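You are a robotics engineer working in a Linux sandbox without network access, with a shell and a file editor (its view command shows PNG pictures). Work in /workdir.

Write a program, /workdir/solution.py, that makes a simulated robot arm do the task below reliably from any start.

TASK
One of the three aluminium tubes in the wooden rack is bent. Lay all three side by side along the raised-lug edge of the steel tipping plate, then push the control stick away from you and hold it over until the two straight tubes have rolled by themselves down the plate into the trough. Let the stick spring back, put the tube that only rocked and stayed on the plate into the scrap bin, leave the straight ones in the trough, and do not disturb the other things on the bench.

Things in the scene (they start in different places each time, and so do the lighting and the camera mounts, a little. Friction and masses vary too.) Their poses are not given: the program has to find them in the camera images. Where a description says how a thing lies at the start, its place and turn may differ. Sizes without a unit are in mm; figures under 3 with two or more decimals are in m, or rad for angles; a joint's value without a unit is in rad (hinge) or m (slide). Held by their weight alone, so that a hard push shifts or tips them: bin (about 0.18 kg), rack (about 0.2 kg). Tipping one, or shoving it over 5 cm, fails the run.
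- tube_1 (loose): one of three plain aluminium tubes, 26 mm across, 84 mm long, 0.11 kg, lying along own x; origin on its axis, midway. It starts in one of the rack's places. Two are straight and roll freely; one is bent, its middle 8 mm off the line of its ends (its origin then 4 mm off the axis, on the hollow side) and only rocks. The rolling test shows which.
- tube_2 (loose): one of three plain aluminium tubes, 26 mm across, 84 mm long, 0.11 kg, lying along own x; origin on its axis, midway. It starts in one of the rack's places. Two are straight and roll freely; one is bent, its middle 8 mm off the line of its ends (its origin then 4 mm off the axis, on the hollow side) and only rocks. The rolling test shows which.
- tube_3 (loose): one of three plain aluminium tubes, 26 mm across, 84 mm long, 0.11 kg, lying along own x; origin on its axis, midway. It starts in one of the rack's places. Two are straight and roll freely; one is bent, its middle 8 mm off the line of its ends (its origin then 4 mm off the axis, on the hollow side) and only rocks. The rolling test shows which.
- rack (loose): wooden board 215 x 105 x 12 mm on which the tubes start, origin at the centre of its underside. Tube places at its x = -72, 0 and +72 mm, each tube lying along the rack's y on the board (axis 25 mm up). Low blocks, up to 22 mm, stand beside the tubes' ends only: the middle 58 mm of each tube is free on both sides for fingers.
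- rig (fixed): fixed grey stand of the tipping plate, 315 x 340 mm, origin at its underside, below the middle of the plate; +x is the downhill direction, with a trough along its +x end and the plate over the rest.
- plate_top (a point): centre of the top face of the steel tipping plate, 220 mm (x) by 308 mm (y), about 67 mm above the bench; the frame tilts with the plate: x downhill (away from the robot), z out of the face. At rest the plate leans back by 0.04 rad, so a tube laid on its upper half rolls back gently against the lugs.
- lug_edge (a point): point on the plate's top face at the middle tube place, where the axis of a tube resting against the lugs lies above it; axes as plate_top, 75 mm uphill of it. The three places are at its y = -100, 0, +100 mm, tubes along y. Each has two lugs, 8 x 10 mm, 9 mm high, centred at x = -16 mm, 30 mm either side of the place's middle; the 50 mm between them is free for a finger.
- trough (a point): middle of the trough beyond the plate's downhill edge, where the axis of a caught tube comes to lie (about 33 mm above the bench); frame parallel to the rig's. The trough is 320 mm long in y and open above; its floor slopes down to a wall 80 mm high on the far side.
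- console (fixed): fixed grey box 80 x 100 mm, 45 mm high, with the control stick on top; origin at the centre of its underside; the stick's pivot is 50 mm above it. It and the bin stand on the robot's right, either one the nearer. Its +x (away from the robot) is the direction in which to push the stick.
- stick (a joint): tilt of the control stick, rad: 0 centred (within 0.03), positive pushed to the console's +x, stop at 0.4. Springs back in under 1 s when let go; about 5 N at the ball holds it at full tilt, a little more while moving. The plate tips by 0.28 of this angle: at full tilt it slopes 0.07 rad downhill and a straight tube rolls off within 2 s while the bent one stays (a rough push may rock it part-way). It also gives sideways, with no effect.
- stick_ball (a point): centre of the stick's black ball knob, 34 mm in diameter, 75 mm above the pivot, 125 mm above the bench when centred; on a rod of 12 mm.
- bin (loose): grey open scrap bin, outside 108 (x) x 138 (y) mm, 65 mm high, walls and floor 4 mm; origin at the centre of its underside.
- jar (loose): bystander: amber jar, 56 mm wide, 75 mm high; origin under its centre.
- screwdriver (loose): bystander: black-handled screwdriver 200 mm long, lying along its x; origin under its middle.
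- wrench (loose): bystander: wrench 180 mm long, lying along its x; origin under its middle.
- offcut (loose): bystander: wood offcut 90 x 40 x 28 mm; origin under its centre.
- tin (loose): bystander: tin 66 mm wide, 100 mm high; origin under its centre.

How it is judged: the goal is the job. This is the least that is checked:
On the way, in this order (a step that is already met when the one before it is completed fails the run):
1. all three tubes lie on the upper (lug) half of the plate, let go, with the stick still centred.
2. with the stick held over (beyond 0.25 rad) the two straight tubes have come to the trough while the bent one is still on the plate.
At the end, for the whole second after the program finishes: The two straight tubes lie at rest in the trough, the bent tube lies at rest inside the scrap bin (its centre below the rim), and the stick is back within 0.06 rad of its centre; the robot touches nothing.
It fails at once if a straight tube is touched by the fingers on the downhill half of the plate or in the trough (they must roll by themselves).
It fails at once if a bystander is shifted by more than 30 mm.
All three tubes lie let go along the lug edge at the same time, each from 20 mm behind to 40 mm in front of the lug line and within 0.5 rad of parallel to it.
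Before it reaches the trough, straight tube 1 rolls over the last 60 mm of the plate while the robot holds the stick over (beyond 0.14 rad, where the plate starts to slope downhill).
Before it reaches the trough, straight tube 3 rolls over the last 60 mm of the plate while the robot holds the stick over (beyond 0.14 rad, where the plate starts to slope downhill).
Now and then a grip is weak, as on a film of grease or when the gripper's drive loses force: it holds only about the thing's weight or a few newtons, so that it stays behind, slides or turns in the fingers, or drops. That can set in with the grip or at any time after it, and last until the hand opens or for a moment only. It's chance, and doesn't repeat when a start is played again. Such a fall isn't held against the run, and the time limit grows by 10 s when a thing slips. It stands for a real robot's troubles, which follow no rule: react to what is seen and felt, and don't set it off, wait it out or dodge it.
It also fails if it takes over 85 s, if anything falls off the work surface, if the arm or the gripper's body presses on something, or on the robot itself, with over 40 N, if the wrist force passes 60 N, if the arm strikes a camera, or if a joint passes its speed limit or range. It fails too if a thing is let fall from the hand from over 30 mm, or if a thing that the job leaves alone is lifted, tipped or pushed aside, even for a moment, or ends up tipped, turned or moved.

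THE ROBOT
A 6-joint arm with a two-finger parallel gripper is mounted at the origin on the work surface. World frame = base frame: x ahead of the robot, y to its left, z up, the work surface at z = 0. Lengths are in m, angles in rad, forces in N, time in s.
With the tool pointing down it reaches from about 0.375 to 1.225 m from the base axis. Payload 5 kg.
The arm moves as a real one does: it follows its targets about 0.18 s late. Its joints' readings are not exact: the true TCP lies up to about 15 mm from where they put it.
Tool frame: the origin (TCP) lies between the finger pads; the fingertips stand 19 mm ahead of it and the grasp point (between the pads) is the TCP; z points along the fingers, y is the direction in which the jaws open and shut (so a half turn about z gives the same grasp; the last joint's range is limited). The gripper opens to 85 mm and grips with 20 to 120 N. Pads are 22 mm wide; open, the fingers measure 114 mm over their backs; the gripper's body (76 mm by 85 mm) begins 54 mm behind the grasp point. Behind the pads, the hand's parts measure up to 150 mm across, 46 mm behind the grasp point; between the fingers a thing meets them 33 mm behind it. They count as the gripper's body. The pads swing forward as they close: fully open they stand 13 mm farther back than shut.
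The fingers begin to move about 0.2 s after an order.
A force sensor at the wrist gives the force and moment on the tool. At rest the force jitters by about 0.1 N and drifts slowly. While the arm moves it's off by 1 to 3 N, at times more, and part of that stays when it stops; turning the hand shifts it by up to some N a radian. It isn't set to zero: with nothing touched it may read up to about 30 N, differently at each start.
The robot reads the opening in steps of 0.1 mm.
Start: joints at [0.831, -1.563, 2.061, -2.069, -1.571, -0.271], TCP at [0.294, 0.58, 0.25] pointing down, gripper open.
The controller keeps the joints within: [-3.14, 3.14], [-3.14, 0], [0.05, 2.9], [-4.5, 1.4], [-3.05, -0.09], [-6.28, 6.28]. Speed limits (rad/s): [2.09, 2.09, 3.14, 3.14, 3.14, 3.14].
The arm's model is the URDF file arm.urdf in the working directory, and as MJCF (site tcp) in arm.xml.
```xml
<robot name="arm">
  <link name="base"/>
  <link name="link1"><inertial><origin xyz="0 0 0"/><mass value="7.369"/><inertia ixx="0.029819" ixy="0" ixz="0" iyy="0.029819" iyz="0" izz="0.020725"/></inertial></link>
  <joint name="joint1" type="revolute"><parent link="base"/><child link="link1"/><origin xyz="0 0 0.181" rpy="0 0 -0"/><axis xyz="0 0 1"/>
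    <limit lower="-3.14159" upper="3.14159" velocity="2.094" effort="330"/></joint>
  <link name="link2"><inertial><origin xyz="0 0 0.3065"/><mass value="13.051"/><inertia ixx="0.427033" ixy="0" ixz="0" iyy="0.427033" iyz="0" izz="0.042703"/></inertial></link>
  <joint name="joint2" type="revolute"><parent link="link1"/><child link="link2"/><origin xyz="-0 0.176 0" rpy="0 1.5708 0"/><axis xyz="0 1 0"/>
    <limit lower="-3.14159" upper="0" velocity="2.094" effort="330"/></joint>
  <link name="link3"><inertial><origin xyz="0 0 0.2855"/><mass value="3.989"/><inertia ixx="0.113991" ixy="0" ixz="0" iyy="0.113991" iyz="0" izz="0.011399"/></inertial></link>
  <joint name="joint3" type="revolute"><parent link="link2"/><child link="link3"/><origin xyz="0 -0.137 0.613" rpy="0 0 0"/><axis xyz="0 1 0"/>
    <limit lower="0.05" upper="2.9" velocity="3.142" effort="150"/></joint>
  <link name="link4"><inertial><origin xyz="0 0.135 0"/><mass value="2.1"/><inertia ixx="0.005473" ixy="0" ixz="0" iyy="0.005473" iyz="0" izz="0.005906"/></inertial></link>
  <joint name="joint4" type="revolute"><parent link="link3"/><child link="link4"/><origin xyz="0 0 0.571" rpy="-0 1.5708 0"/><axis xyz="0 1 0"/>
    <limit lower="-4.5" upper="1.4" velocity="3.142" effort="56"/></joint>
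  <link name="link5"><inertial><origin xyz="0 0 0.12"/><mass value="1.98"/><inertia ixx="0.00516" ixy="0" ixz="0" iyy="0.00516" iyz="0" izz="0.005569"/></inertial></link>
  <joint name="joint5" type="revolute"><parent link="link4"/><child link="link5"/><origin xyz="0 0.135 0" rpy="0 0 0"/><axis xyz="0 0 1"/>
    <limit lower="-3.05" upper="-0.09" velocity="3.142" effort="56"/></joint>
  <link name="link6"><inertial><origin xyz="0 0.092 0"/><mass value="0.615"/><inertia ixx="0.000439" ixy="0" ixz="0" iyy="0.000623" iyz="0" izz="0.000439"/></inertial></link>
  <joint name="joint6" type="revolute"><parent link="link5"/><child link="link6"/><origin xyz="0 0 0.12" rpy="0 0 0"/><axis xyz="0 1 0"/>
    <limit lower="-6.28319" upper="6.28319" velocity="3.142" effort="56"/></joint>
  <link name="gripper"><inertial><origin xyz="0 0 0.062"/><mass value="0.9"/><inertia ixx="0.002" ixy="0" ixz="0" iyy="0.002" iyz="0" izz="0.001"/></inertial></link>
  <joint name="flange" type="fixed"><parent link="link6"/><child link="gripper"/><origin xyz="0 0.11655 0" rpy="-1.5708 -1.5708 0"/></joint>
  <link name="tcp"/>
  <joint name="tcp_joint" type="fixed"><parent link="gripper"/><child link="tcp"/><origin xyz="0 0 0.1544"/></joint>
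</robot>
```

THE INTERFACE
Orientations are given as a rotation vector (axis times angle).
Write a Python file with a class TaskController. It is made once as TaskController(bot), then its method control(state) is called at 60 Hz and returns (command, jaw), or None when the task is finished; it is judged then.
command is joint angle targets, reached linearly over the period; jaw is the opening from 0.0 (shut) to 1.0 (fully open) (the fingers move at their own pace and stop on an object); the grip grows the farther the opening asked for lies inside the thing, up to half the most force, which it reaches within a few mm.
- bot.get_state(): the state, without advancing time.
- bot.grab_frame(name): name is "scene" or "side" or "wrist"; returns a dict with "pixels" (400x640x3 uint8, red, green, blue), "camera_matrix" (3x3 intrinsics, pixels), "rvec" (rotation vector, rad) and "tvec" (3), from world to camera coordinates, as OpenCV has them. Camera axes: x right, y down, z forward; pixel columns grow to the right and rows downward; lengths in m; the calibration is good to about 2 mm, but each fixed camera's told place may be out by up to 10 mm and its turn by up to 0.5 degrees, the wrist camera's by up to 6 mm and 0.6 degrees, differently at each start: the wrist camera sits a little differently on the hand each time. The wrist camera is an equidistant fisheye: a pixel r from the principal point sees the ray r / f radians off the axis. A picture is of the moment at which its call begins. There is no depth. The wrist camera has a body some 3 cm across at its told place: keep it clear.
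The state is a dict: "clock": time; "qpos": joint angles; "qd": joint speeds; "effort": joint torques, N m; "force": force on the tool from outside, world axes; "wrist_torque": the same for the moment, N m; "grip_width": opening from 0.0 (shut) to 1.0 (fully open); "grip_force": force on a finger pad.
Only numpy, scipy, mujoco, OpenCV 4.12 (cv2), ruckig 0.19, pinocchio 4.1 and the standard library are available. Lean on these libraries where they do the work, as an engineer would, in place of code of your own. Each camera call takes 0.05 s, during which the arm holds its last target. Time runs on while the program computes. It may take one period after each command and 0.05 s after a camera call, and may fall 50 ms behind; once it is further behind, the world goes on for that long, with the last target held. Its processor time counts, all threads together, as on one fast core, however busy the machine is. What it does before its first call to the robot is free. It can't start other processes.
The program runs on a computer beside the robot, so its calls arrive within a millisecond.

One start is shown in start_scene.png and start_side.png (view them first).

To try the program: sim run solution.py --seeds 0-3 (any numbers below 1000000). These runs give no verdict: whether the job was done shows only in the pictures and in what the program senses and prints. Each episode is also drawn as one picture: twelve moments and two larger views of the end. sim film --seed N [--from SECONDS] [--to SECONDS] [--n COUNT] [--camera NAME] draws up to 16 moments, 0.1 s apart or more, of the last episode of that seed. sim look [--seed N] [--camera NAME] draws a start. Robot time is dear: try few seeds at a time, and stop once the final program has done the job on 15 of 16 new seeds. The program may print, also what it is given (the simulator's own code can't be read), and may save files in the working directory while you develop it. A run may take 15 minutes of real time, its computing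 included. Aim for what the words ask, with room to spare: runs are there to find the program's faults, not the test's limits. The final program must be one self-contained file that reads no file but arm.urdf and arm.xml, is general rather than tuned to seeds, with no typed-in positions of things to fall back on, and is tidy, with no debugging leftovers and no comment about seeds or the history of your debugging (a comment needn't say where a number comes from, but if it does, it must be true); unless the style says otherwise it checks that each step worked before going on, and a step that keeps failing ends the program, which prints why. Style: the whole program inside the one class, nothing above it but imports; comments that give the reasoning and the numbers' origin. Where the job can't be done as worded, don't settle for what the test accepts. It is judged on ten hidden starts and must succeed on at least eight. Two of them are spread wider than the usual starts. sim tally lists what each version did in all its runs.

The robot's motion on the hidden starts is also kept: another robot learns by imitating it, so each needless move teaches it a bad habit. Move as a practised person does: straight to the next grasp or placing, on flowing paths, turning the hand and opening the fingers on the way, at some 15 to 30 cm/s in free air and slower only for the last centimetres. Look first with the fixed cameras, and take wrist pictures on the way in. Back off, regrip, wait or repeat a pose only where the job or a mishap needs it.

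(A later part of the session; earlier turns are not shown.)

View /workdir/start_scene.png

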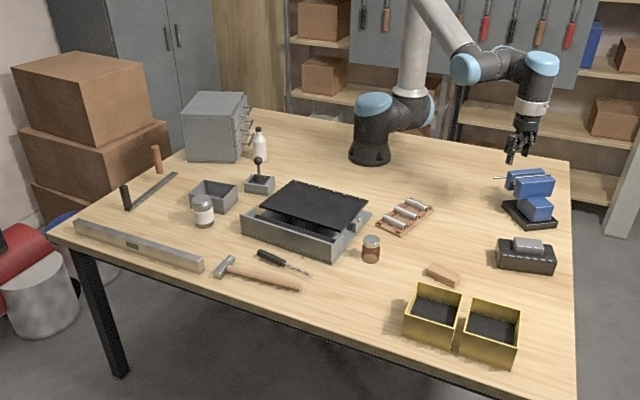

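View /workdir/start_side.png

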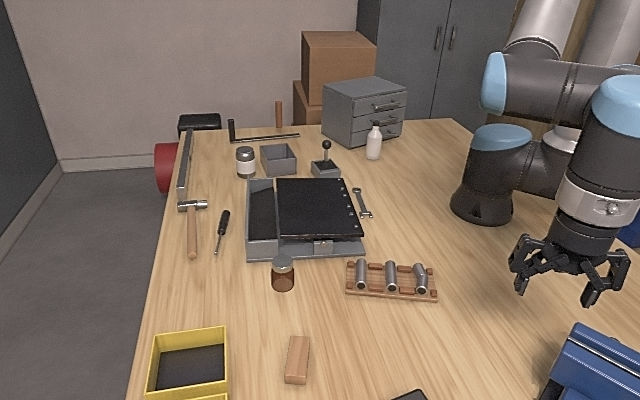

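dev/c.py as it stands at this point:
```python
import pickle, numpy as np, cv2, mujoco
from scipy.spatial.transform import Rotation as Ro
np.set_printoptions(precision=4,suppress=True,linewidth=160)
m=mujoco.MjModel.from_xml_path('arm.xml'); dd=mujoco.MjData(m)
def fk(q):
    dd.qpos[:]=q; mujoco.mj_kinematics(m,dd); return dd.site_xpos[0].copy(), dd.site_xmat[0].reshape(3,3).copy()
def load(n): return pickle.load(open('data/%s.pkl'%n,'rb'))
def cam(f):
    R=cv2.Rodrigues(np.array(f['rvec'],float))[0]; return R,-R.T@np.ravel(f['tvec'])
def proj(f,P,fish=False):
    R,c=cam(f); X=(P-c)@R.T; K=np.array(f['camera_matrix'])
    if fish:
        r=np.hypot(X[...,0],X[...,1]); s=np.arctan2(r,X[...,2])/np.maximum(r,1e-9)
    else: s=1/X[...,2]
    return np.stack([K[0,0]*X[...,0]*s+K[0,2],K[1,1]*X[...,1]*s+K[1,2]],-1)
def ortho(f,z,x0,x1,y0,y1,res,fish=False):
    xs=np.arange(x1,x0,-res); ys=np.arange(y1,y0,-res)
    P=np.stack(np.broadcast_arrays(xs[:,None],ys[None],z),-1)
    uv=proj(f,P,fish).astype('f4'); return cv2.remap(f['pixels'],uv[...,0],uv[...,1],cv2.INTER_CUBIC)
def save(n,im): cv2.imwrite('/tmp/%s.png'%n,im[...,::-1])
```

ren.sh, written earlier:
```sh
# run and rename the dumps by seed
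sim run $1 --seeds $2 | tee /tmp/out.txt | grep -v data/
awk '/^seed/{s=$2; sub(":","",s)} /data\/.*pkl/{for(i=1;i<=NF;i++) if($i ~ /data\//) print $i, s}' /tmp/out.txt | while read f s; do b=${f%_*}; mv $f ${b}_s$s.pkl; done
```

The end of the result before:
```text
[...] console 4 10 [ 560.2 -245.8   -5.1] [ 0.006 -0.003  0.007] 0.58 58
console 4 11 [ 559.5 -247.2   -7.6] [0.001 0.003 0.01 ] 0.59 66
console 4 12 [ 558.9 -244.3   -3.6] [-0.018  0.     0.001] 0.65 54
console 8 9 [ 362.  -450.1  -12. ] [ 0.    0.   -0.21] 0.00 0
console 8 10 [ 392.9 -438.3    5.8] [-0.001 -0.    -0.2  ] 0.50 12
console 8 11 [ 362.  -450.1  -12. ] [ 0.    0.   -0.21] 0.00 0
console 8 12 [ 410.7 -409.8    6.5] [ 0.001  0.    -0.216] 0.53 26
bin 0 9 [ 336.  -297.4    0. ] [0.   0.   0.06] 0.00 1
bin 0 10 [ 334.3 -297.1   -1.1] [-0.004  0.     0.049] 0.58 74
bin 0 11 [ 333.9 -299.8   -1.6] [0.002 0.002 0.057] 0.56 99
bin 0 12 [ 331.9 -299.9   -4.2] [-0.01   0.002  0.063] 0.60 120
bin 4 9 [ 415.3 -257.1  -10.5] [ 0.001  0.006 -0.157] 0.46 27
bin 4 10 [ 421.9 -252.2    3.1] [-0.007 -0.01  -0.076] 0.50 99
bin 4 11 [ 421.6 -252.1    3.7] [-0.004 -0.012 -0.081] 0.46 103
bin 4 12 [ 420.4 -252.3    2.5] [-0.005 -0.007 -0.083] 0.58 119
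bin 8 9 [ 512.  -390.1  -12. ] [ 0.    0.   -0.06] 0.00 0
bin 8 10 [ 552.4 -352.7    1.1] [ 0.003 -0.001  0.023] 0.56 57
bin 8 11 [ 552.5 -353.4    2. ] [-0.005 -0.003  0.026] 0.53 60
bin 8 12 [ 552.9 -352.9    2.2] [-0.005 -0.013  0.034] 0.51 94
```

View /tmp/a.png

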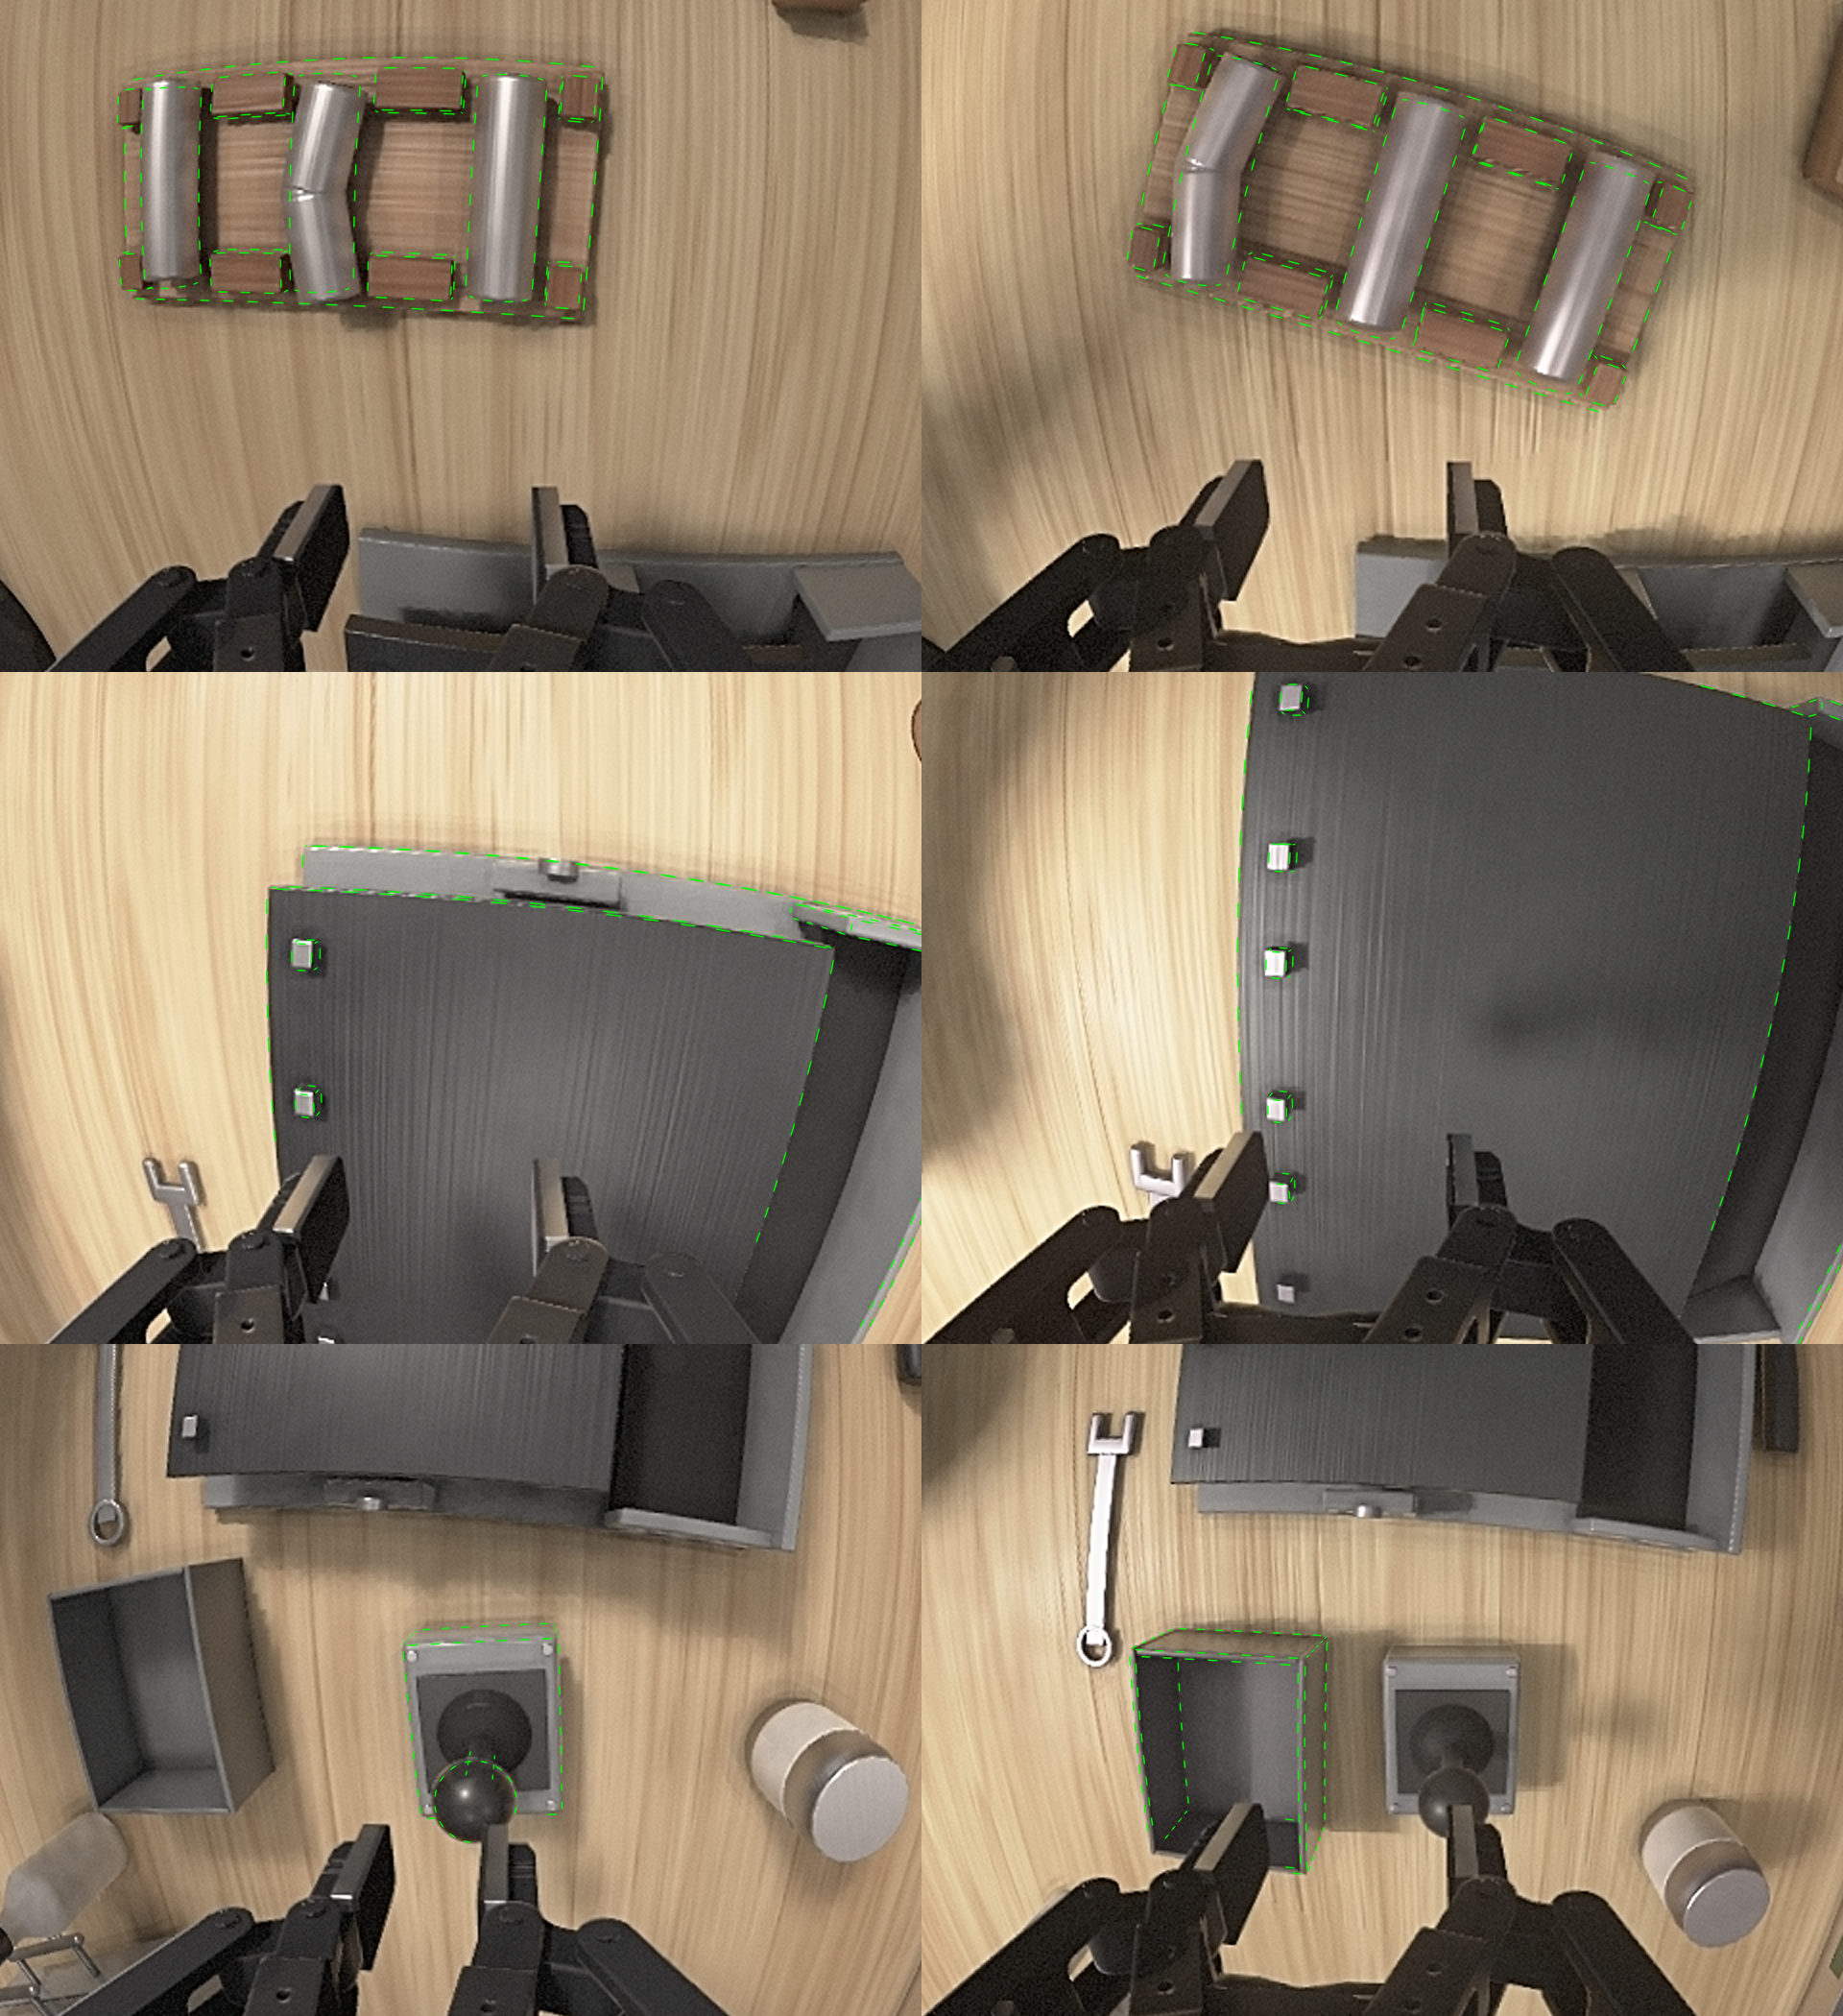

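```bash
cd /workdir; cat > solution.py <<'E'
import cv2
import mujoco
import numpy as np
import ruckig
from scipy.spatial.transform import Rotation


class TaskController:
    PERIOD = 1 / 60
    XY = np.array([1.0, 1.0, 0.0, 1.0])
    Z = np.array([0.0, 0.0, 1.0, 0.0])
    RADIUS = 0.013
    GRIP_DEPTH = 0.011
    CARRY_Z = 0.125
    OPEN, SHUT = 48.0, 14.0
    PLACES = (-0.098, 0.0, 0.098)

    def __init__(self, bot):
        cv2.setNumThreads(0)
        self.bot = bot
        self.arm = mujoco.MjModel.from_xml_path("arm.xml")
        self.arm_data = mujoco.MjData(self.arm)
        self.models = self.build_models()
        self.poses = {}
        self.seen = set()
        self.mounts = []
        self.strokes = []
        self.time = 0.0
        self.opening = 85.0
        self.holding = False
        self.script = None

    def control(self, state):
        self.state = state
        if self.script is None:
            self.q = np.array(state["qpos"], float)
            self.halt()
            self.script = self.job()
        try:
            next(self.script)
        except StopIteration:
            return None
        except RuntimeError as reason:
            print(f"Stopped: {reason}")
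            return None
        self.time += self.PERIOD
        self.q = self.inverse(self.goal - self.to_go())
        return self.q, self.opening / 85

    # ------------------------------------------------------------------ the job

    def job(self):
        self.survey()
        for slot, place in zip((0.072, 0.0, -0.072), self.PLACES):
            yield from self.pick_from_rack(slot)
            yield from self.lay(place)
        place = yield from self.rolling_test()
        yield from self.pick_from_plate(place)
        yield from self.scrap()

    def pick_from_rack(self, slot):
        where = lambda: self.poses["rack"] @ self.pose((slot, 0, 0.025))
        self.opening = self.OPEN if self.mounts else 85.0
        yield from self.travel(self.flat(where()), self.CARRY_Z)
        if "rack" not in self.seen:
            yield from self.arrive(0.12)
            self.calibrate(self.look())
            self.opening = self.OPEN
        yield from self.arrive(0.05)
        view = yield from self.sight("rack")
        tube, bend, score = yield from self.find_tube(view, where(), 0.008, (0,))
        yield from self.grasp(tube)

    def grasp(self, tube):
        target = self.flat(tube) + self.Z * self.GRIP_DEPTH
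        yield from self.lower(target)
        self.opening = self.SHUT
        yield from self.wait(0.9, lambda: self.state["grip_force"] > 15)
        self.holding = True

    def lay(self, place):
        where = lambda: self.flat(self.plate() @ self.pose((-0.066, place, self.RADIUS + 0.001)))
        yield from self.travel(where(), self.CARRY_Z)
        yield from self.arrive(0.07)
        yield from self.sight("rig")
        yield from self.lower(where() + self.Z * self.GRIP_DEPTH)
        yield from self.release(self.OPEN)

    def release(self, opening):
        self.holding = False
        self.opening = opening
        yield from self.wait(0.8, lambda: self.width() > 30)

    def rolling_test(self):
        where = lambda x, z: self.flat(self.poses["console"] @ self.pose((x, 0, z)))
        yield from self.travel(where(0, 0), 0.19)
        self.opening = 56.0
        yield from self.arrive(0.05)
        yield from self.sight("console")
        yield from self.lower(where(0.005, 0.126), settle=0.004)
        self.move(where(0.011 + 0.027, 0.121), speed=0.04)
        yield from self.arrive(0.0)
        for _ in range(8):
            yield from self.wait(0.25)
            self.look("side"), self.look("scene")
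        self.move(where(0.005, 0.126), speed=0.08)
        yield from self.arrive(0.006)
        return self.PLACES[int(np.argmax(np.abs(self.bends)))]

    def pick_from_plate(self, place):
        where = lambda: self.plate() @ self.pose((-0.066, place, self.RADIUS))
        yield from self.travel(self.flat(where()), 0.185, out=0.035)
        self.opening = self.OPEN
        yield from self.arrive(0.06)
        view = yield from self.sight("rig")
        tube, bend, score = yield from self.find_tube(view, where(), 0.02, (-0.1, 0, 0.1))
        yield from self.grasp(tube)

    def scrap(self):
        where = lambda: self.flat(self.poses["bin"] @ self.pose((0, 0, 0.004 + self.RADIUS + 0.02)))
        yield from self.travel(where(), 0.18)
        yield from self.arrive(0.04)
        yield from self.sight("bin")
        yield from self.lower(where() + self.Z * self.GRIP_DEPTH)
        yield from self.release(36.0)
        self.move(self.Z * 0.13, self.Z)
        yield from self.wait(0.9)
        self.look()

    # ------------------------------------------------------------------ motion

    def forward(self, q):
        self.arm_data.qpos[:] = q
        mujoco.mj_kinematics(self.arm, self.arm_data)
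        tool = np.eye(4)
        tool[:3, :3] = self.arm_data.site_xmat[0].reshape(3, 3)
        tool[:3, 3] = self.arm_data.site_xpos[0]
        return tool

    def inverse(self, target):
        c, s = np.cos(target[3]), np.sin(target[3])
        wanted = np.array([[-s, c, 0], [c, s, 0], [0, 0, -1]])
        q, jacobian = self.q, np.zeros((6, 6))
        for _ in range(2):
            tool = self.forward(q)
            mujoco.mj_comPos(self.arm, self.arm_data)
            mujoco.mj_jacSite(self.arm, self.arm_data, jacobian[:3], jacobian[3:], 0)
            turn = Rotation.from_matrix(wanted @ tool[:3, :3].T).as_rotvec()
            q = q + np.linalg.solve(jacobian, np.r_[target[:3] - tool[:3, 3], turn])
        return q

    def here(self):
        tool = self.forward(self.state["qpos"])
        return np.r_[tool[:3, 3], np.arctan2(tool[1, 1], tool[0, 1])]

    def width(self):
        return 85 * self.state["grip_width"]

    def halt(self):
        self.goal, self.strokes = self.here(), []

    def move(self, target, axes=1.0, speed=0.27):
        step = (target - self.goal) * axes
        length = max(np.linalg.norm(step[:3]), 0.2 * abs(step[3]))
        if length < 1e-5:
            return
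        order, profile = ruckig.InputParameter(1), ruckig.Trajectory(1)
        order.current_position, order.target_position = [length], [0.0]
        order.max_velocity, order.max_acceleration, order.max_jerk = [speed], [1.0], [5.0]
        ruckig.Ruckig(1).calculate(order, profile)
        self.strokes.append((self.time, profile, step / length))
        self.goal = self.goal + step

    def to_go(self):
        self.strokes = [s for s in self.strokes if self.time - s[0] < s[1].duration]
        return sum((way * profile.at_time(self.time - start)[0][0]
                    for start, profile, way in self.strokes), np.zeros(4))

    def wait(self, seconds, done=lambda: False):
        end = self.state["clock"] + seconds
        while self.state["clock"] < end:
            if done():
                return True
            yield
        return False

    def arrive(self, distance):
        yield from self.wait(8, lambda: np.linalg.norm(self.to_go() * self.XY * [1, 1, 1, 0.1]) <= distance)

    def travel(self, target, height, out=0.02):
        start = self.goal[2] - self.to_go()[2]
        self.move(self.Z * height, self.Z, 0.27 if height > start else 0.12)
        yield from self.wait(3, lambda: self.goal[2] - self.to_go()[2] >= min(start + out, height - 0.005))
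        self.move(target, self.XY)

    def lower(self, target, settle=0.002):
        self.move(target, self.XY)
        yield from self.arrive(0.025)
        self.move(target, self.Z, 0.16)
        yield from self.wait(4, lambda: np.linalg.norm((self.here() - target)[:3]) < settle)

    # ------------------------------------------------------------------ finding things

    def survey(self):
        views = [self.look("side"), self.look("scene")]
        self.calibrate(self.look())
        reach = np.arange(0.25, 0.9, 0.006)
        rig = self.scan(views, "rig", self.grid(np.arange(0.35, 0.9, 0.01), np.arange(-0.3, 0.3, 0.01)), np.arange(-8, 9) / 16)
        fits = []
        for view in views:
            start = self.search(view, self.models["rig"], rig, 0.02, turns=(-0.04, 0, 0.04))[0]
            fits.append(self.fit(view, self.models["rig"], start, (0.01, 1e-4, 1e-4), (5, 3))[0])
        rig = self.poses["rig"] = fits[0]
        views[1]["pose"] = rig @ np.linalg.inv(fits[1]) @ views[1]["pose"]
        for view in views:
            view["screens"] = [(rig @ frame, low, high) for frame, low, high in self.models["rig"]["solid"]]
        for name, side, turns in (("rack", 1, np.arange(-7, 8) / 8), ("console", -1, np.arange(-4, 5) * 0.15), ("bin", -1, np.arange(-4, 5) * 0.15)):
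            spots = self.grid(reach, rig[1, 3] + side * np.arange(0.15, 0.56, 0.006))
            local = self.apply(np.linalg.inv(rig), spots)
            spots = spots[np.abs(local[:, 1]) > 0.21]
            start = self.scan(views, name, spots, turns)
            self.poses[name] = self.fit(views[0], self.models[name], start, (0.003, 1e-4, 1e-4), (3,))[0]

    def scan(self, views, name, spots, turns):
        model = self.models[name]
        for view in views:
            grey = cv2.dilate(self.fields(view)[..., 2], np.ones((5, 5)))
            pixels = self.project(view, spots + model["grey"].mean(0)).astype(np.float32)
            spots = spots[cv2.remap(grey, pixels[None], None, cv2.INTER_LINEAR)[0] > 0.3]
            if len(spots) == 0:
                raise RuntimeError(f"the fixed cameras do not show the {name}")
        middle = spots.mean(0)
        scores = np.array([sum(self.match(view, model, self.pose(middle, turn), spots - middle) for view in views) for turn in turns])
        turn, spot = np.unravel_index(scores.argmax(), scores.shape)
        self.note("scan", name, scores.max())
        return self.pose(spots[spot], turns[turn])

    def calibrate(self, view):
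        view = dict(view, pose=view["told"], screens=[])
        pads = self.pad_model(self.width())
        start = self.search(view, pads, np.eye(4), 0.0075, np.linspace(-0.009, 0.006, 6), step=0.0015)[0]
        shift, quality, _ = self.fit(view, pads, start, (0.005, 0.005, 1e-4), (4, 3), turn=1e-4)
        self.note("pads", shift[:3, 3] * 1000, quality)
        self.mounts.append(shift[:3, 3])

    def sight(self, name):
        model = self.models[name]
        for _ in range(4):
            view = self.look()
            start = self.poses[name]
            if name not in self.seen:
                start = self.search(view, model, start, 0.032, (-0.01, 0, 0.01))[0]
            yield
            found, quality, count = self.fit(view, model, start, (0.01, 0.01, 0.006), (8, 4, 3))
            self.note("sight", name, self.flat(found) * 1000, quality, count)
            if quality > 0.3 and count >= 25:
                if name == "rig":
                    for other in set(self.poses) - self.seen - {name}:
                        self.poses[other][:3, 3] += (found - self.poses[name])[:3, 3]
                self.poses[name] = found
                self.seen.add(name)
                return view
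            yield from self.wait(0.15)
        raise RuntimeError(f"the wrist camera cannot make out the {name}")

    def find_tube(self, view, around, reach, turns):
        options = []
        for bend in (0.0, -0.008, 0.008):
            model = self.tube_model(bend)
            start, score = self.search(view, model, around @ self.pose((bend / 2, 0, 0)), reach, turns=turns, step=0.002)
            found, quality, _ = self.fit(view, model, start, (0.003, 1e-4, 1e-4), (3, 3))
            options.append((found, bend, score + quality))
            self.note("tube", bend, self.flat(found) * 1000, score, quality)
            yield
        best = max(options, key=lambda option: option[2])
        self.bends = (getattr(self, "bends", []) + [best[1]])
        return best

    def note(self, *a):
        pass

    def plate(self, slope=-0.04):
        return self.poses["rig"] @ self.pose((0, 0, 0.067), pitch=slope)

    # ------------------------------------------------------------------ pictures

    def look(self, camera="wrist"):
        frame = self.bot.grab_frame(camera)
        turn = cv2.Rodrigues(np.asarray(frame["rvec"], float))[0]
        pose = np.eye(4)
        pose[:3, :3], pose[:3, 3] = turn.T, -turn.T @ np.ravel(frame["tvec"])
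        red, green, blue = cv2.split(cv2.GaussianBlur(frame["pixels"].astype(np.float32), (0, 0), 0.7))
        total = red + green + blue + 60
        image = cv2.merge([cv2.log(total + 40), 4 * (red - blue) / total, 6 * (red - green) / total])
        view = dict(pose=pose, matrix=np.asarray(frame["camera_matrix"], float), image=image,
                    fisheye=camera == "wrist", screens=[])
        if camera == "wrist":
            tool = view["tool"] = self.forward(self.state["qpos"])
            view["told"] = np.linalg.inv(tool) @ pose
            if self.mounts:
                view["pose"] = tool @ self.pose(-np.median(self.mounts, axis=0)) @ view["told"]
            view["screens"] = self.hand_boxes(tool)
        return view

    @staticmethod
    def lens(view, x, y, z):
        if view["fisheye"]:
            r = np.sqrt(x * x + y * y) + 1e-9
            scale = np.arctan2(r, z) / r
        else:
            scale = 1 / np.maximum(z, 1e-3)
        (fx, _, cx), (_, fy, cy) = view["matrix"][:2].tolist()
        return x * scale * fx + cx, y * scale * fy + cy

    def project(self, view, points):
        local = (points - view["pose"][:3, 3]) @ view["pose"][:3, :3]
        return np.stack(self.lens(view, *np.moveaxis(local, -1, 0)), -1)

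    def fields(self, view):
        if "fields" not in view:
            image = cv2.pyrDown(view["image"]) if view["fisheye"] else view["image"]
            gx, gy = (cv2.Sobel(image, -1, d, 1 - d, ksize=1) for d in (1, 0))
            xx, yy, xy = (cv2.transform(p, np.ones((1, 3))) for p in (gx * gx, gy * gy, gx * gy))
            total = xx + yy + 0.15 ** 2
            grey = np.clip(1.3 - 1.3 * image[..., 1] / float(np.percentile(image[::8, ::8, 1], 75)), 0, 1)
            view["fields"] = cv2.GaussianBlur(cv2.merge([(xx - yy) / total, 2 * xy / total, grey]), (0, 0), 1.0)
        return view["fields"]

    def visible_edges(self, view, model, pose):
        camera = view["pose"][:3, 3]
        eye = (camera - pose[:3, 3]) @ pose[:3, :3]
        edges = model["edges"][~self.hidden(model["edges"].mean(1), eye, model["solid"])]
        if "curved" in model:
            edges = np.concatenate([edges, model["curved"](eye)])
        edges = self.apply(pose, edges)
        pixels = self.project(view, edges.mean(1))
        inside = (pixels > 4).all(1) & (pixels < (635, 395)).all(1)
        return edges[inside & ~self.hidden(edges.mean(1), camera, view["screens"])]

    def match(self, view, model, pose, shifts):
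        fields, edges = self.fields(view), self.visible_edges(view, model, pose)
        if len(edges) < 6:
            return np.zeros(len(shifts))
        edges = edges[::len(edges) // 120 + 1]
        along = np.diff(self.project(view, edges), axis=1)[:, 0]
        angle = 2 * np.arctan2(along[:, 1], along[:, 0])
        length = np.minimum(np.linalg.norm(along, axis=1), 6)
        points = [edges.mean(1)]
        weights = [-np.c_[np.cos(angle), np.sin(angle), 0 * angle] * (2 * length / length.sum())[:, None]]
        camera, turn = view["pose"][:3, 3], view["pose"][:3, :3]
        eye = (camera - pose[:3, 3]) @ pose[:3, :3]
        wood = model["wood"][~self.hidden(model["wood"], eye, model["solid"])]
        for probes, weight in ((model["grey"], 0.5), (wood, -0.5)):
            probes = self.apply(pose, probes)
            probes = probes[~self.hidden(probes, camera, view["screens"])]
            points.append(probes)
            weights.append(np.tile([0, 0, weight / max(len(probes), 1)], (len(probes), 1)))
        points = ((np.concatenate(points) - camera) @ turn).astype(np.float32)
        shifts = (shifts @ turn).astype(np.float32)
        u, v = self.lens(view, *(shifts[:, None, axis] + points[:, axis] for axis in range(3)))
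        scale = len(fields) / len(view["image"])
        samples = cv2.remap(fields, u * scale, v * scale, cv2.INTER_LINEAR)
        return samples.reshape(len(shifts), -1) @ np.concatenate(weights).ravel().astype(np.float32)

    def search(self, view, model, pose, reach, heights=(0,), turns=(0,), step=0.004):
        span = np.arange(-reach, reach + 1e-6, step)
        shifts = self.grid(span, span, heights)
        turned = [pose @ self.pose(yaw=turn) for turn in turns]
        scores = np.array([self.match(view, model, each, shifts) for each in turned])
        turn, shift = np.unravel_index(scores.argmax(), scores.shape)
        return self.pose(shifts[shift]) @ turned[turn], scores.max()

    def fit(self, view, model, start, slack, reaches, turn=0.1):
        prior = 1 / np.square([slack[0], slack[0], slack[1], slack[2], slack[2], turn])
        pose = start
        for reach in reaches:
            edges = self.visible_edges(view, model, pose)
            if len(edges) < 6:
                return start, 0.0, len(edges)
            share = np.linspace(0.15, 0.85, 5)[:, None]
            pixels = self.project(view, edges[:, :1] * (1 - share) + edges[:, 1:] * share)
            along = pixels[:, -1] - pixels[:, 0]
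            length = np.linalg.norm(along, axis=1) + 1e-9
            normal = along[:, ::-1] * (1, -1) / length[:, None]
            steps = np.arange(-reach - 2, reach + 3.0)
            taps = (pixels[:, :, None] + normal[:, None, None] * steps[:, None]).astype(np.float32)
            profile = cv2.remap(view["image"], taps.reshape(len(edges), -1, 2), None, cv2.INTER_LINEAR,
                                borderMode=cv2.BORDER_REPLICATE).reshape(len(edges), 5, -1, 3).mean(1)
            contrast = np.linalg.norm(profile[:, 2:] - profile[:, :-2], axis=2)
            left, mid, right = contrast[:, :-2], contrast[:, 1:-1], contrast[:, 2:]
            offset = steps[2:-2] + np.clip(0.5 * (right - left) / np.maximum(2 * mid - left - right, 1e-6), -0.5, 0.5)
            strength = ((mid >= left) & (mid > right)) * mid ** 2 / (mid ** 2 + 0.12 ** 2)
            centres, axes = edges.mean(1), np.eye(3)[:, None]
            nudges = 1e-4 * np.concatenate([axes + 0 * centres, np.cross(axes, centres - pose[:3, 3])])
            jacobian = ((self.project(view, centres + nudges) - self.project(view, centres)) * normal).sum(2).T / 1e-4
            drift = np.r_[pose[:3, 3] - start[:3, 3], Rotation.from_matrix(pose[:3, :3] @ start[:3, :3].T).as_rotvec()]
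            change, rows, size = np.zeros(6), np.arange(len(edges)), np.minimum(length / 5, 1)
            for spread in np.geomspace(0.6 * reach, max(1.0, 0.2 * reach), 7):
                votes = strength * np.exp(-0.5 * ((offset - (jacobian @ change)[:, None]) / spread) ** 2)
                best = votes.argmax(1)
                support = votes[rows, best] * size
                weighted = jacobian.T * support / (0.7 * spread) ** 2
                change = np.linalg.solve(weighted @ jacobian + np.diag(prior), weighted @ offset[rows, best] - prior * drift)
            pose = pose.copy()
            pose[:3, 3] += change[:3]
            pose[:3, :3] = Rotation.from_rotvec(change[3:]).as_matrix() @ pose[:3, :3]
        return pose, support.sum() / size.sum(), len(edges)

    # ------------------------------------------------------------------ shapes

    def build_models(self):
        box, ring, both = self.box, self.ring, (-1, 1)
        plate = self.pose((0, 0, 0.067), pitch=-0.04)
        rig = [box((-110, 110), (-154, 154), (-8, 0), plate), box((-115, 200), (-170, 170), (0, 9)),
               box((192, 199), (-167, 167), (9, 80))]
        rig += [box((-95, -87), (y - 5, y + 5), (0, 9), plate) for y in (-130, -70, -30, 30, 70, 130)]
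        rig += [box((116, 192), (160 * k, 167 * k), (9, 64)) for k in both]
        rack = [box((-107.5, 107.5), (-52.5, 52.5), (0, 12))]
        rack += [box((i * a, i * b), (29 * j, 46 * j), (12, 22)) for i in both for j in both for a, b in ((19, 53), (91, 104))]
        console = [box((-40, 40), (-50, 50), (0, 45))]
        walls = [box((50 * k, 54 * k), (-69, 69), (0, 65)) for k in both]
        walls += [box((-54, 54), (65 * k, 69 * k), (0, 65)) for k in both]
        ball = np.array([0, 0, 0.125])
        return dict(
            rig=dict(edges=self.box_edges(rig, 0.014), solid=rig + [box((110, 192), (-160, 160), (0, 20))],
                     grey=ring((-95, 180), (-140, 140), 65), wood=ring((-135, 220), (-190, 190), 0)),
            rack=dict(edges=self.box_edges(rack, 0.013),
                      solid=rack + [box((x - 11, x + 11), (-42, 42), (14, 36)) for x in (-72, 0, 72)],
                      grey=self.grid((-72, 0, 72), (-30, -10, 10, 30), (30,)) / 1000,
                      wood=self.grid((-102, -36, 36, 102), (-30, 0, 30), (12,)) / 1000),
            console=dict(edges=self.box_edges(console, 0.012), solid=console + [box((-14, 14), (-14, 14), (111, 139))],
                         curved=lambda eye: np.concatenate([self.ball_outline(ball, 0.017, eye),
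                                                            self.rod_outline(ball * 0.56, ball * 0.84, 0.006, eye)]),
                         grey=np.r_[ring((-30, 30), (-40, 40), 45, 3), ring((-6, 6), (-6, 6), 125, 3)],
                         wood=np.r_[ring((-55, 55), (-65, 65), 0), ring((-28, 28), (-28, 28), 125, 3)]),
            bin=dict(edges=self.box_edges([box((-54, 54), (-69, 69), (0, 65)), box((-50, 50), (-65, 65), (4, 65))], 0.014),
                     solid=walls + [box((-54, 54), (-69, 69), (0, 4))],
                     grey=ring((-44, 44), (-59, 59), 60, 4), wood=ring((-69, 69), (-84, 84), 0)))

    def tube_model(self, bend):
        ends = np.array([[-bend, -0.042, 0], [-bend, 0.042, 0]])

        def outline(eye):
            parts = []
            for end in ends:
                axis = end / np.linalg.norm(end)
                up = eye - end - axis * ((eye - end) @ axis)
                up /= np.linalg.norm(up)
                angle = np.linspace(-1.3, 1.3, 5)[:, None]
                parts.append(self.rod_outline(0 * end, end, self.RADIUS, eye))
                for side in (1, -1) if (eye - end) @ axis > 0 else (1,):
                    parts.append(self.chain(end + self.RADIUS * (side * np.cos(angle) * up + np.sin(angle) * np.cross(axis, up))))
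            return np.concatenate(parts)

        spine = np.concatenate([ends * share for share in (0.15, 0.5, 0.85)])
        return dict(edges=np.zeros((0, 2, 3)), solid=[], curved=outline,
                    grey=np.r_[spine + (0.006, 0, 0), spine - (0.006, 0, 0)],
                    wood=np.r_[spine + (0.021, 0, 0), spine - (0.021, 0, 0)])

    @staticmethod
    def tip_reach(opening):
        return 19 - 57.2 + np.sqrt(57.5 ** 2 - (opening / 2 - 5.7) ** 2)

    def pad_model(self, opening):
        tip, half, lines = self.tip_reach(opening), 10.7, []
        faces = (opening / 2 + 0.2) * np.array([-1, 1])
        for face in faces:
            rubber, back = face + np.sign(face) * np.array([1.5, 6.7])
            lines += [((half, face, tip), (-half, face, tip), 5), ((-half, face, tip), (-half, face, tip - 24), 5),
                      ((half, face, tip), (half, back, tip), 3), ((half, back, tip), (half, back, tip - 24), 5),
                      ((half, rubber, tip - 2), (half, rubber, tip - 26), 4)]
        return dict(edges=np.concatenate([self.chain(np.linspace(*line)) for line in lines]) / 1000, solid=[],
                    grey=self.grid((0,), faces, tip - np.array([3, 10, 20])) / 1000, wood=np.zeros((0, 3)))

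    def hand_boxes(self, tool):
        half, tip = self.width() / 2, self.tip_reach(self.width())
        boxes = [self.box((-22, 22), (-75, 75), (-100, -48), tool)]
        for k in (-1, 1):
            boxes.append(self.box((-13, 13), (k * (half - 1), k * (half + 16)), (tip - 45, tip + 1), tool))
            boxes.append(self.box((-22, 22), (k * (half - 2), k * (half + 40)), (-70, tip - 40), tool))
        if self.holding:
            boxes.append(self.box((-46, 46), (-18, 18), (-3, 22), tool))
        return boxes

    @staticmethod
    def box(x, y, z, frame=np.eye(4)):
        return (frame, *(np.sort([x, y, z]).T / 1000))

    def box_edges(self, boxes, piece):
        edges = []
        for frame, low, high in boxes:
            for corner in self.grid(*zip(low, high)):
                for axis in np.flatnonzero(corner == low):
                    other = np.where(np.arange(3) == axis, high, corner)
                    count = round((high - low)[axis] / piece + 0.2)
                    edges.append(self.apply(frame, self.chain(np.linspace(corner, other, count + 1))))
        return np.concatenate(edges)

    def ball_outline(self, centre, radius, eye):
        distance = np.linalg.norm(eye - centre)
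        towards, sine = (eye - centre) / distance, radius / distance
        across = np.cross(towards, (1, 0, 0.1))
        across /= np.linalg.norm(across)
        angle = np.linspace(0, 2 * np.pi, 17)[:, None]
        rim = np.cos(angle) * across + np.sin(angle) * np.cross(towards, across)
        return self.chain(centre + radius * (sine * towards + np.sqrt(1 - sine ** 2) * rim))

    def rod_outline(self, start, end, radius, eye):
        axis = (end - start) / np.linalg.norm(end - start)
        towards = eye - start - axis * ((eye - start) @ axis)
        sine = min(radius / np.linalg.norm(towards), 1.0)
        towards /= np.linalg.norm(towards)
        line = np.linspace(start, end, 5) + radius * sine * towards
        side = radius * np.sqrt(1 - sine ** 2) * np.cross(axis, towards)
        return np.concatenate([self.chain(line + side), self.chain(line - side)])

    @staticmethod
    def hidden(points, eye, boxes):
        blocked = np.zeros(len(points), bool)
        for frame, low, high in boxes:
            start = (points - frame[:3, 3]) @ frame[:3, :3]
            ray = (eye - frame[:3, 3]) @ frame[:3, :3] - start + 1e-9
            a, b = (low + 2e-4 - start) / ray, (high - 2e-4 - start) / ray
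            blocked |= np.maximum(np.minimum(a, b).max(1), 0) < np.minimum(np.maximum(a, b).min(1), 1)
        return blocked

    def ring(self, x, y, z, count=5):
        points = self.grid(np.linspace(*x, count), np.linspace(*y, count), (z,))
        return points[np.isin(points[:, 0], x) | np.isin(points[:, 1], y)] / 1000

    @staticmethod
    def grid(xs, ys, zs=(0.0,)):
        return np.stack(np.meshgrid(xs, ys, zs, indexing="ij"), -1).reshape(-1, 3)

    @staticmethod
    def chain(points):
        return np.stack([points[:-1], points[1:]], 1)

    @staticmethod
    def pose(position=(0, 0, 0), yaw=0.0, pitch=0.0):
        pose = np.eye(4)
        pose[:3, :3], pose[:3, 3] = Rotation.from_euler("ZY", (yaw, pitch)).as_matrix(), position
        return pose

    @staticmethod
    def flat(pose):
        return np.r_[pose[:3, 3], np.arctan2(-pose[0, 1], pose[1, 1])]

    @staticmethod
    def apply(pose, points):
        return points @ pose[:3, :3].T + pose[:3, 3]
E
cat > dev/tail.py <<'E'

import pickle, time
Base=TaskController
class Spy:
    def __init__(s,bot,c): s.bot=bot; s.c=c
    def grab_frame(s,n):
        f=s.bot.grab_frame(n); s.c.fr.append(dict(name=n,frame=f,state=s.c.state,holding=s.c.holding,poses={k:v.copy() for k,v in s.c.poses.items()},mounts=list(s.c.mounts))); return f
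class TaskController(Base):
    def __init__(s,bot):
        s.fr=[]; s.log=[]; s.notes=[]; super().__init__(Spy(bot,s)); s.fn="data/run_%d.pkl"%time.time_ns(); print(s.fn)
    def note(s,*a):
        s.notes.append('%.2f '%s.state['clock']+' '.join(str(np.round(x,3 if np.ndim(x)==0 else 1)) if not isinstance(x,str) else x for x in a))
    def control(s,st):
        try: r=super().control(st)
        except Exception:
            import traceback; traceback.print_exc(); print(traceback.format_exc()); r=None
        s.log.append((st,r,s.holding,s.goal.copy()))
        if r is None or st['clock']>84:
            pickle.dump(dict(fr=s.fr,log=s.log,notes=s.notes,poses=s.poses),open(s.fn,'wb')); return None
        return r
E
cat > dev/go.sh <<'E'
cat solution.py dev/tail.py > dev/dbg.py; bash dev/ren.sh dev/dbg.py $1
E
cat > dev/off.py <<'E'
from c import *
import sys,time; sys.path.insert(0,'.')
from solution import TaskController
class Bot:
    def __init__(s,d): s.d=d
    def grab_frame(s,n): return s.d[n]
if __name__=='__main__':
  for sd in range(16):
    d=load('start_s%d'%sd); c=TaskController(Bot(d)); c.state=d['state']; L=[]; c.note=lambda *a:L.append(np.round(a[-1],2).item()); t=time.process_time(); c.survey()
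    print(sd,'%.2f'%(time.process_time()-t),L,[np.round(c.flat(T)[[0,1,3]],3).tolist() for T in c.poses.values()])
E
OMP_NUM_THREADS=1 python dev/off.py
```

```text
0 0.56 [0.75, 1.7699999809265137, 1.5099999904632568, 1.2799999713897705, 1.7799999713897705] [[0.497, -0.016, -0.092], [0.403, 0.328, -0.059], [0.536, -0.289, 0.016], [0.338, -0.278, 0.047]]
1 0.52 [0.82, 2.119999885559082, 1.7699999809265137, 1.6399999856948853, 2.4600000381469727] [[0.538, 0.03, 0.093], [0.439, 0.347, 0.43], [0.437, -0.287, 0.099], [0.575, -0.327, 0.127]]
2 0.50 [0.72, 2.5399999618530273, 1.8899999856948853, 1.350000023841858, 2.450000047683716] [[0.55, 0.013, -0.082], [0.491, 0.298, -0.015], [0.457, -0.263, -0.18], [0.589, -0.345, -0.116]]
3 0.52 [0.72, 2.2300000190734863, 1.75, 1.4199999570846558, 2.299999952316284] [[0.51, 0.042, 0.009], [0.386, 0.321, 0.144], [0.427, -0.277, 0.122], [0.567, -0.343, -0.167]]
4 0.46 [0.79, 1.7100000381469727, 1.7000000476837158, 1.3200000524520874, 1.649999976158142] [[0.529, 0.07, -0.084], [0.454, 0.399, -0.291], [0.562, -0.22, -0.028], [0.426, -0.232, -0.085]]
5 0.52 [0.69, 2.240000009536743, 1.7999999523162842, 1.5800000429153442, 2.140000104904175] [[0.508, 0.005, -0.04], [0.508, 0.37, -0.188], [0.553, -0.342, 0.006], [0.419, -0.391, 0.118]]
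6 0.52 [0.77, 2.259999990463257, 1.9500000476837158, 1.4500000476837158, 2.680000066757202] [[0.536, 0.013, -0.031], [0.466, 0.331, -0.109], [0.427, -0.308, 0.111], [0.571, -0.386, -0.118]]
7 0.83 [0.74, 2.190000057220459, 2.109999895095825, 1.6299999952316284, 1.940000057220459] [[0.529, -0.031, -0.049], [0.513, 0.39, -0.121], [0.57, -0.376, -0.156], [0.425, -0.368, 0.038]]
8 0.82 [0.77, 1.7300000190734863, 1.899999976158142, 1.2699999809265137, 1.7699999809265137] [[0.499, -0.06, 0.054], [0.419, 0.255, -0.404], [0.394, -0.42, -0.215], [0.541, -0.362, 0.02]]
9 0.70 [0.76, 1.8899999856948853, 1.5399999618530273, 1.159999966621399, 1.8700000047683716] [[0.514, 0.068, 0.06], [0.432, 0.427, 0.373], [0.563, -0.212, 0.143], [0.433, -0.364, 0.127]]
10 0.58 [0.83, 1.7400000095367432, 1.7100000381469727, 0.9200000166893005, 1.7999999523162842] [[0.535, 0.087, -0.065], [0.485, 0.412, 0.041], [0.566, -0.216, -0.049], [0.426, -0.282, -0.044]]
11 0.74 [0.81, 1.909999966621399, 1.6299999952316284, 1.1100000143051147, 1.9199999570846558] [[0.52, -0.061, -0.087], [0.469, 0.251, -0.077], [0.57, -0.362, 0.028], [0.391, -0.356, -0.131]]
12 0.46 [0.76, 2.240000009536743, 1.909999966621399, 1.7999999523162842, 2.0199999809265137] [[0.541, 0.027, -0.055], [0.578, 0.32, -0.266], [0.455, -0.3, -0.181], [0.578, -0.427, -0.053]]
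13 0.62 [0.7, 2.2899999618530273, 1.840000033378601, 2.0399999618530273, 2.390000104904175] [[0.546, 0.04, -0.044], [0.402, 0.316, -0.181], [0.441, -0.277, 0.086], [0.65, -0.286, 0.152]]
14 0.58 [0.74, 2.049999952316284, 1.8300000429153442, 1.5800000429153442, 2.380000114440918] [[0.524, -0.017, 0.078], [0.479, 0.389, 0.116], [0.424, -0.324, 0.038], [0.584, -0.429, -0.086]]
15 0.49 [0.74, 2.2799999713897705, 2.009999990463257, 1.590000033378601, 1.9800000190734863] [[0.534, -0.018, -0.092], [0.419, 0.265, -0.176], [0.577, -0.357, 0.08], [0.393, -0.288, -0.08]]
```

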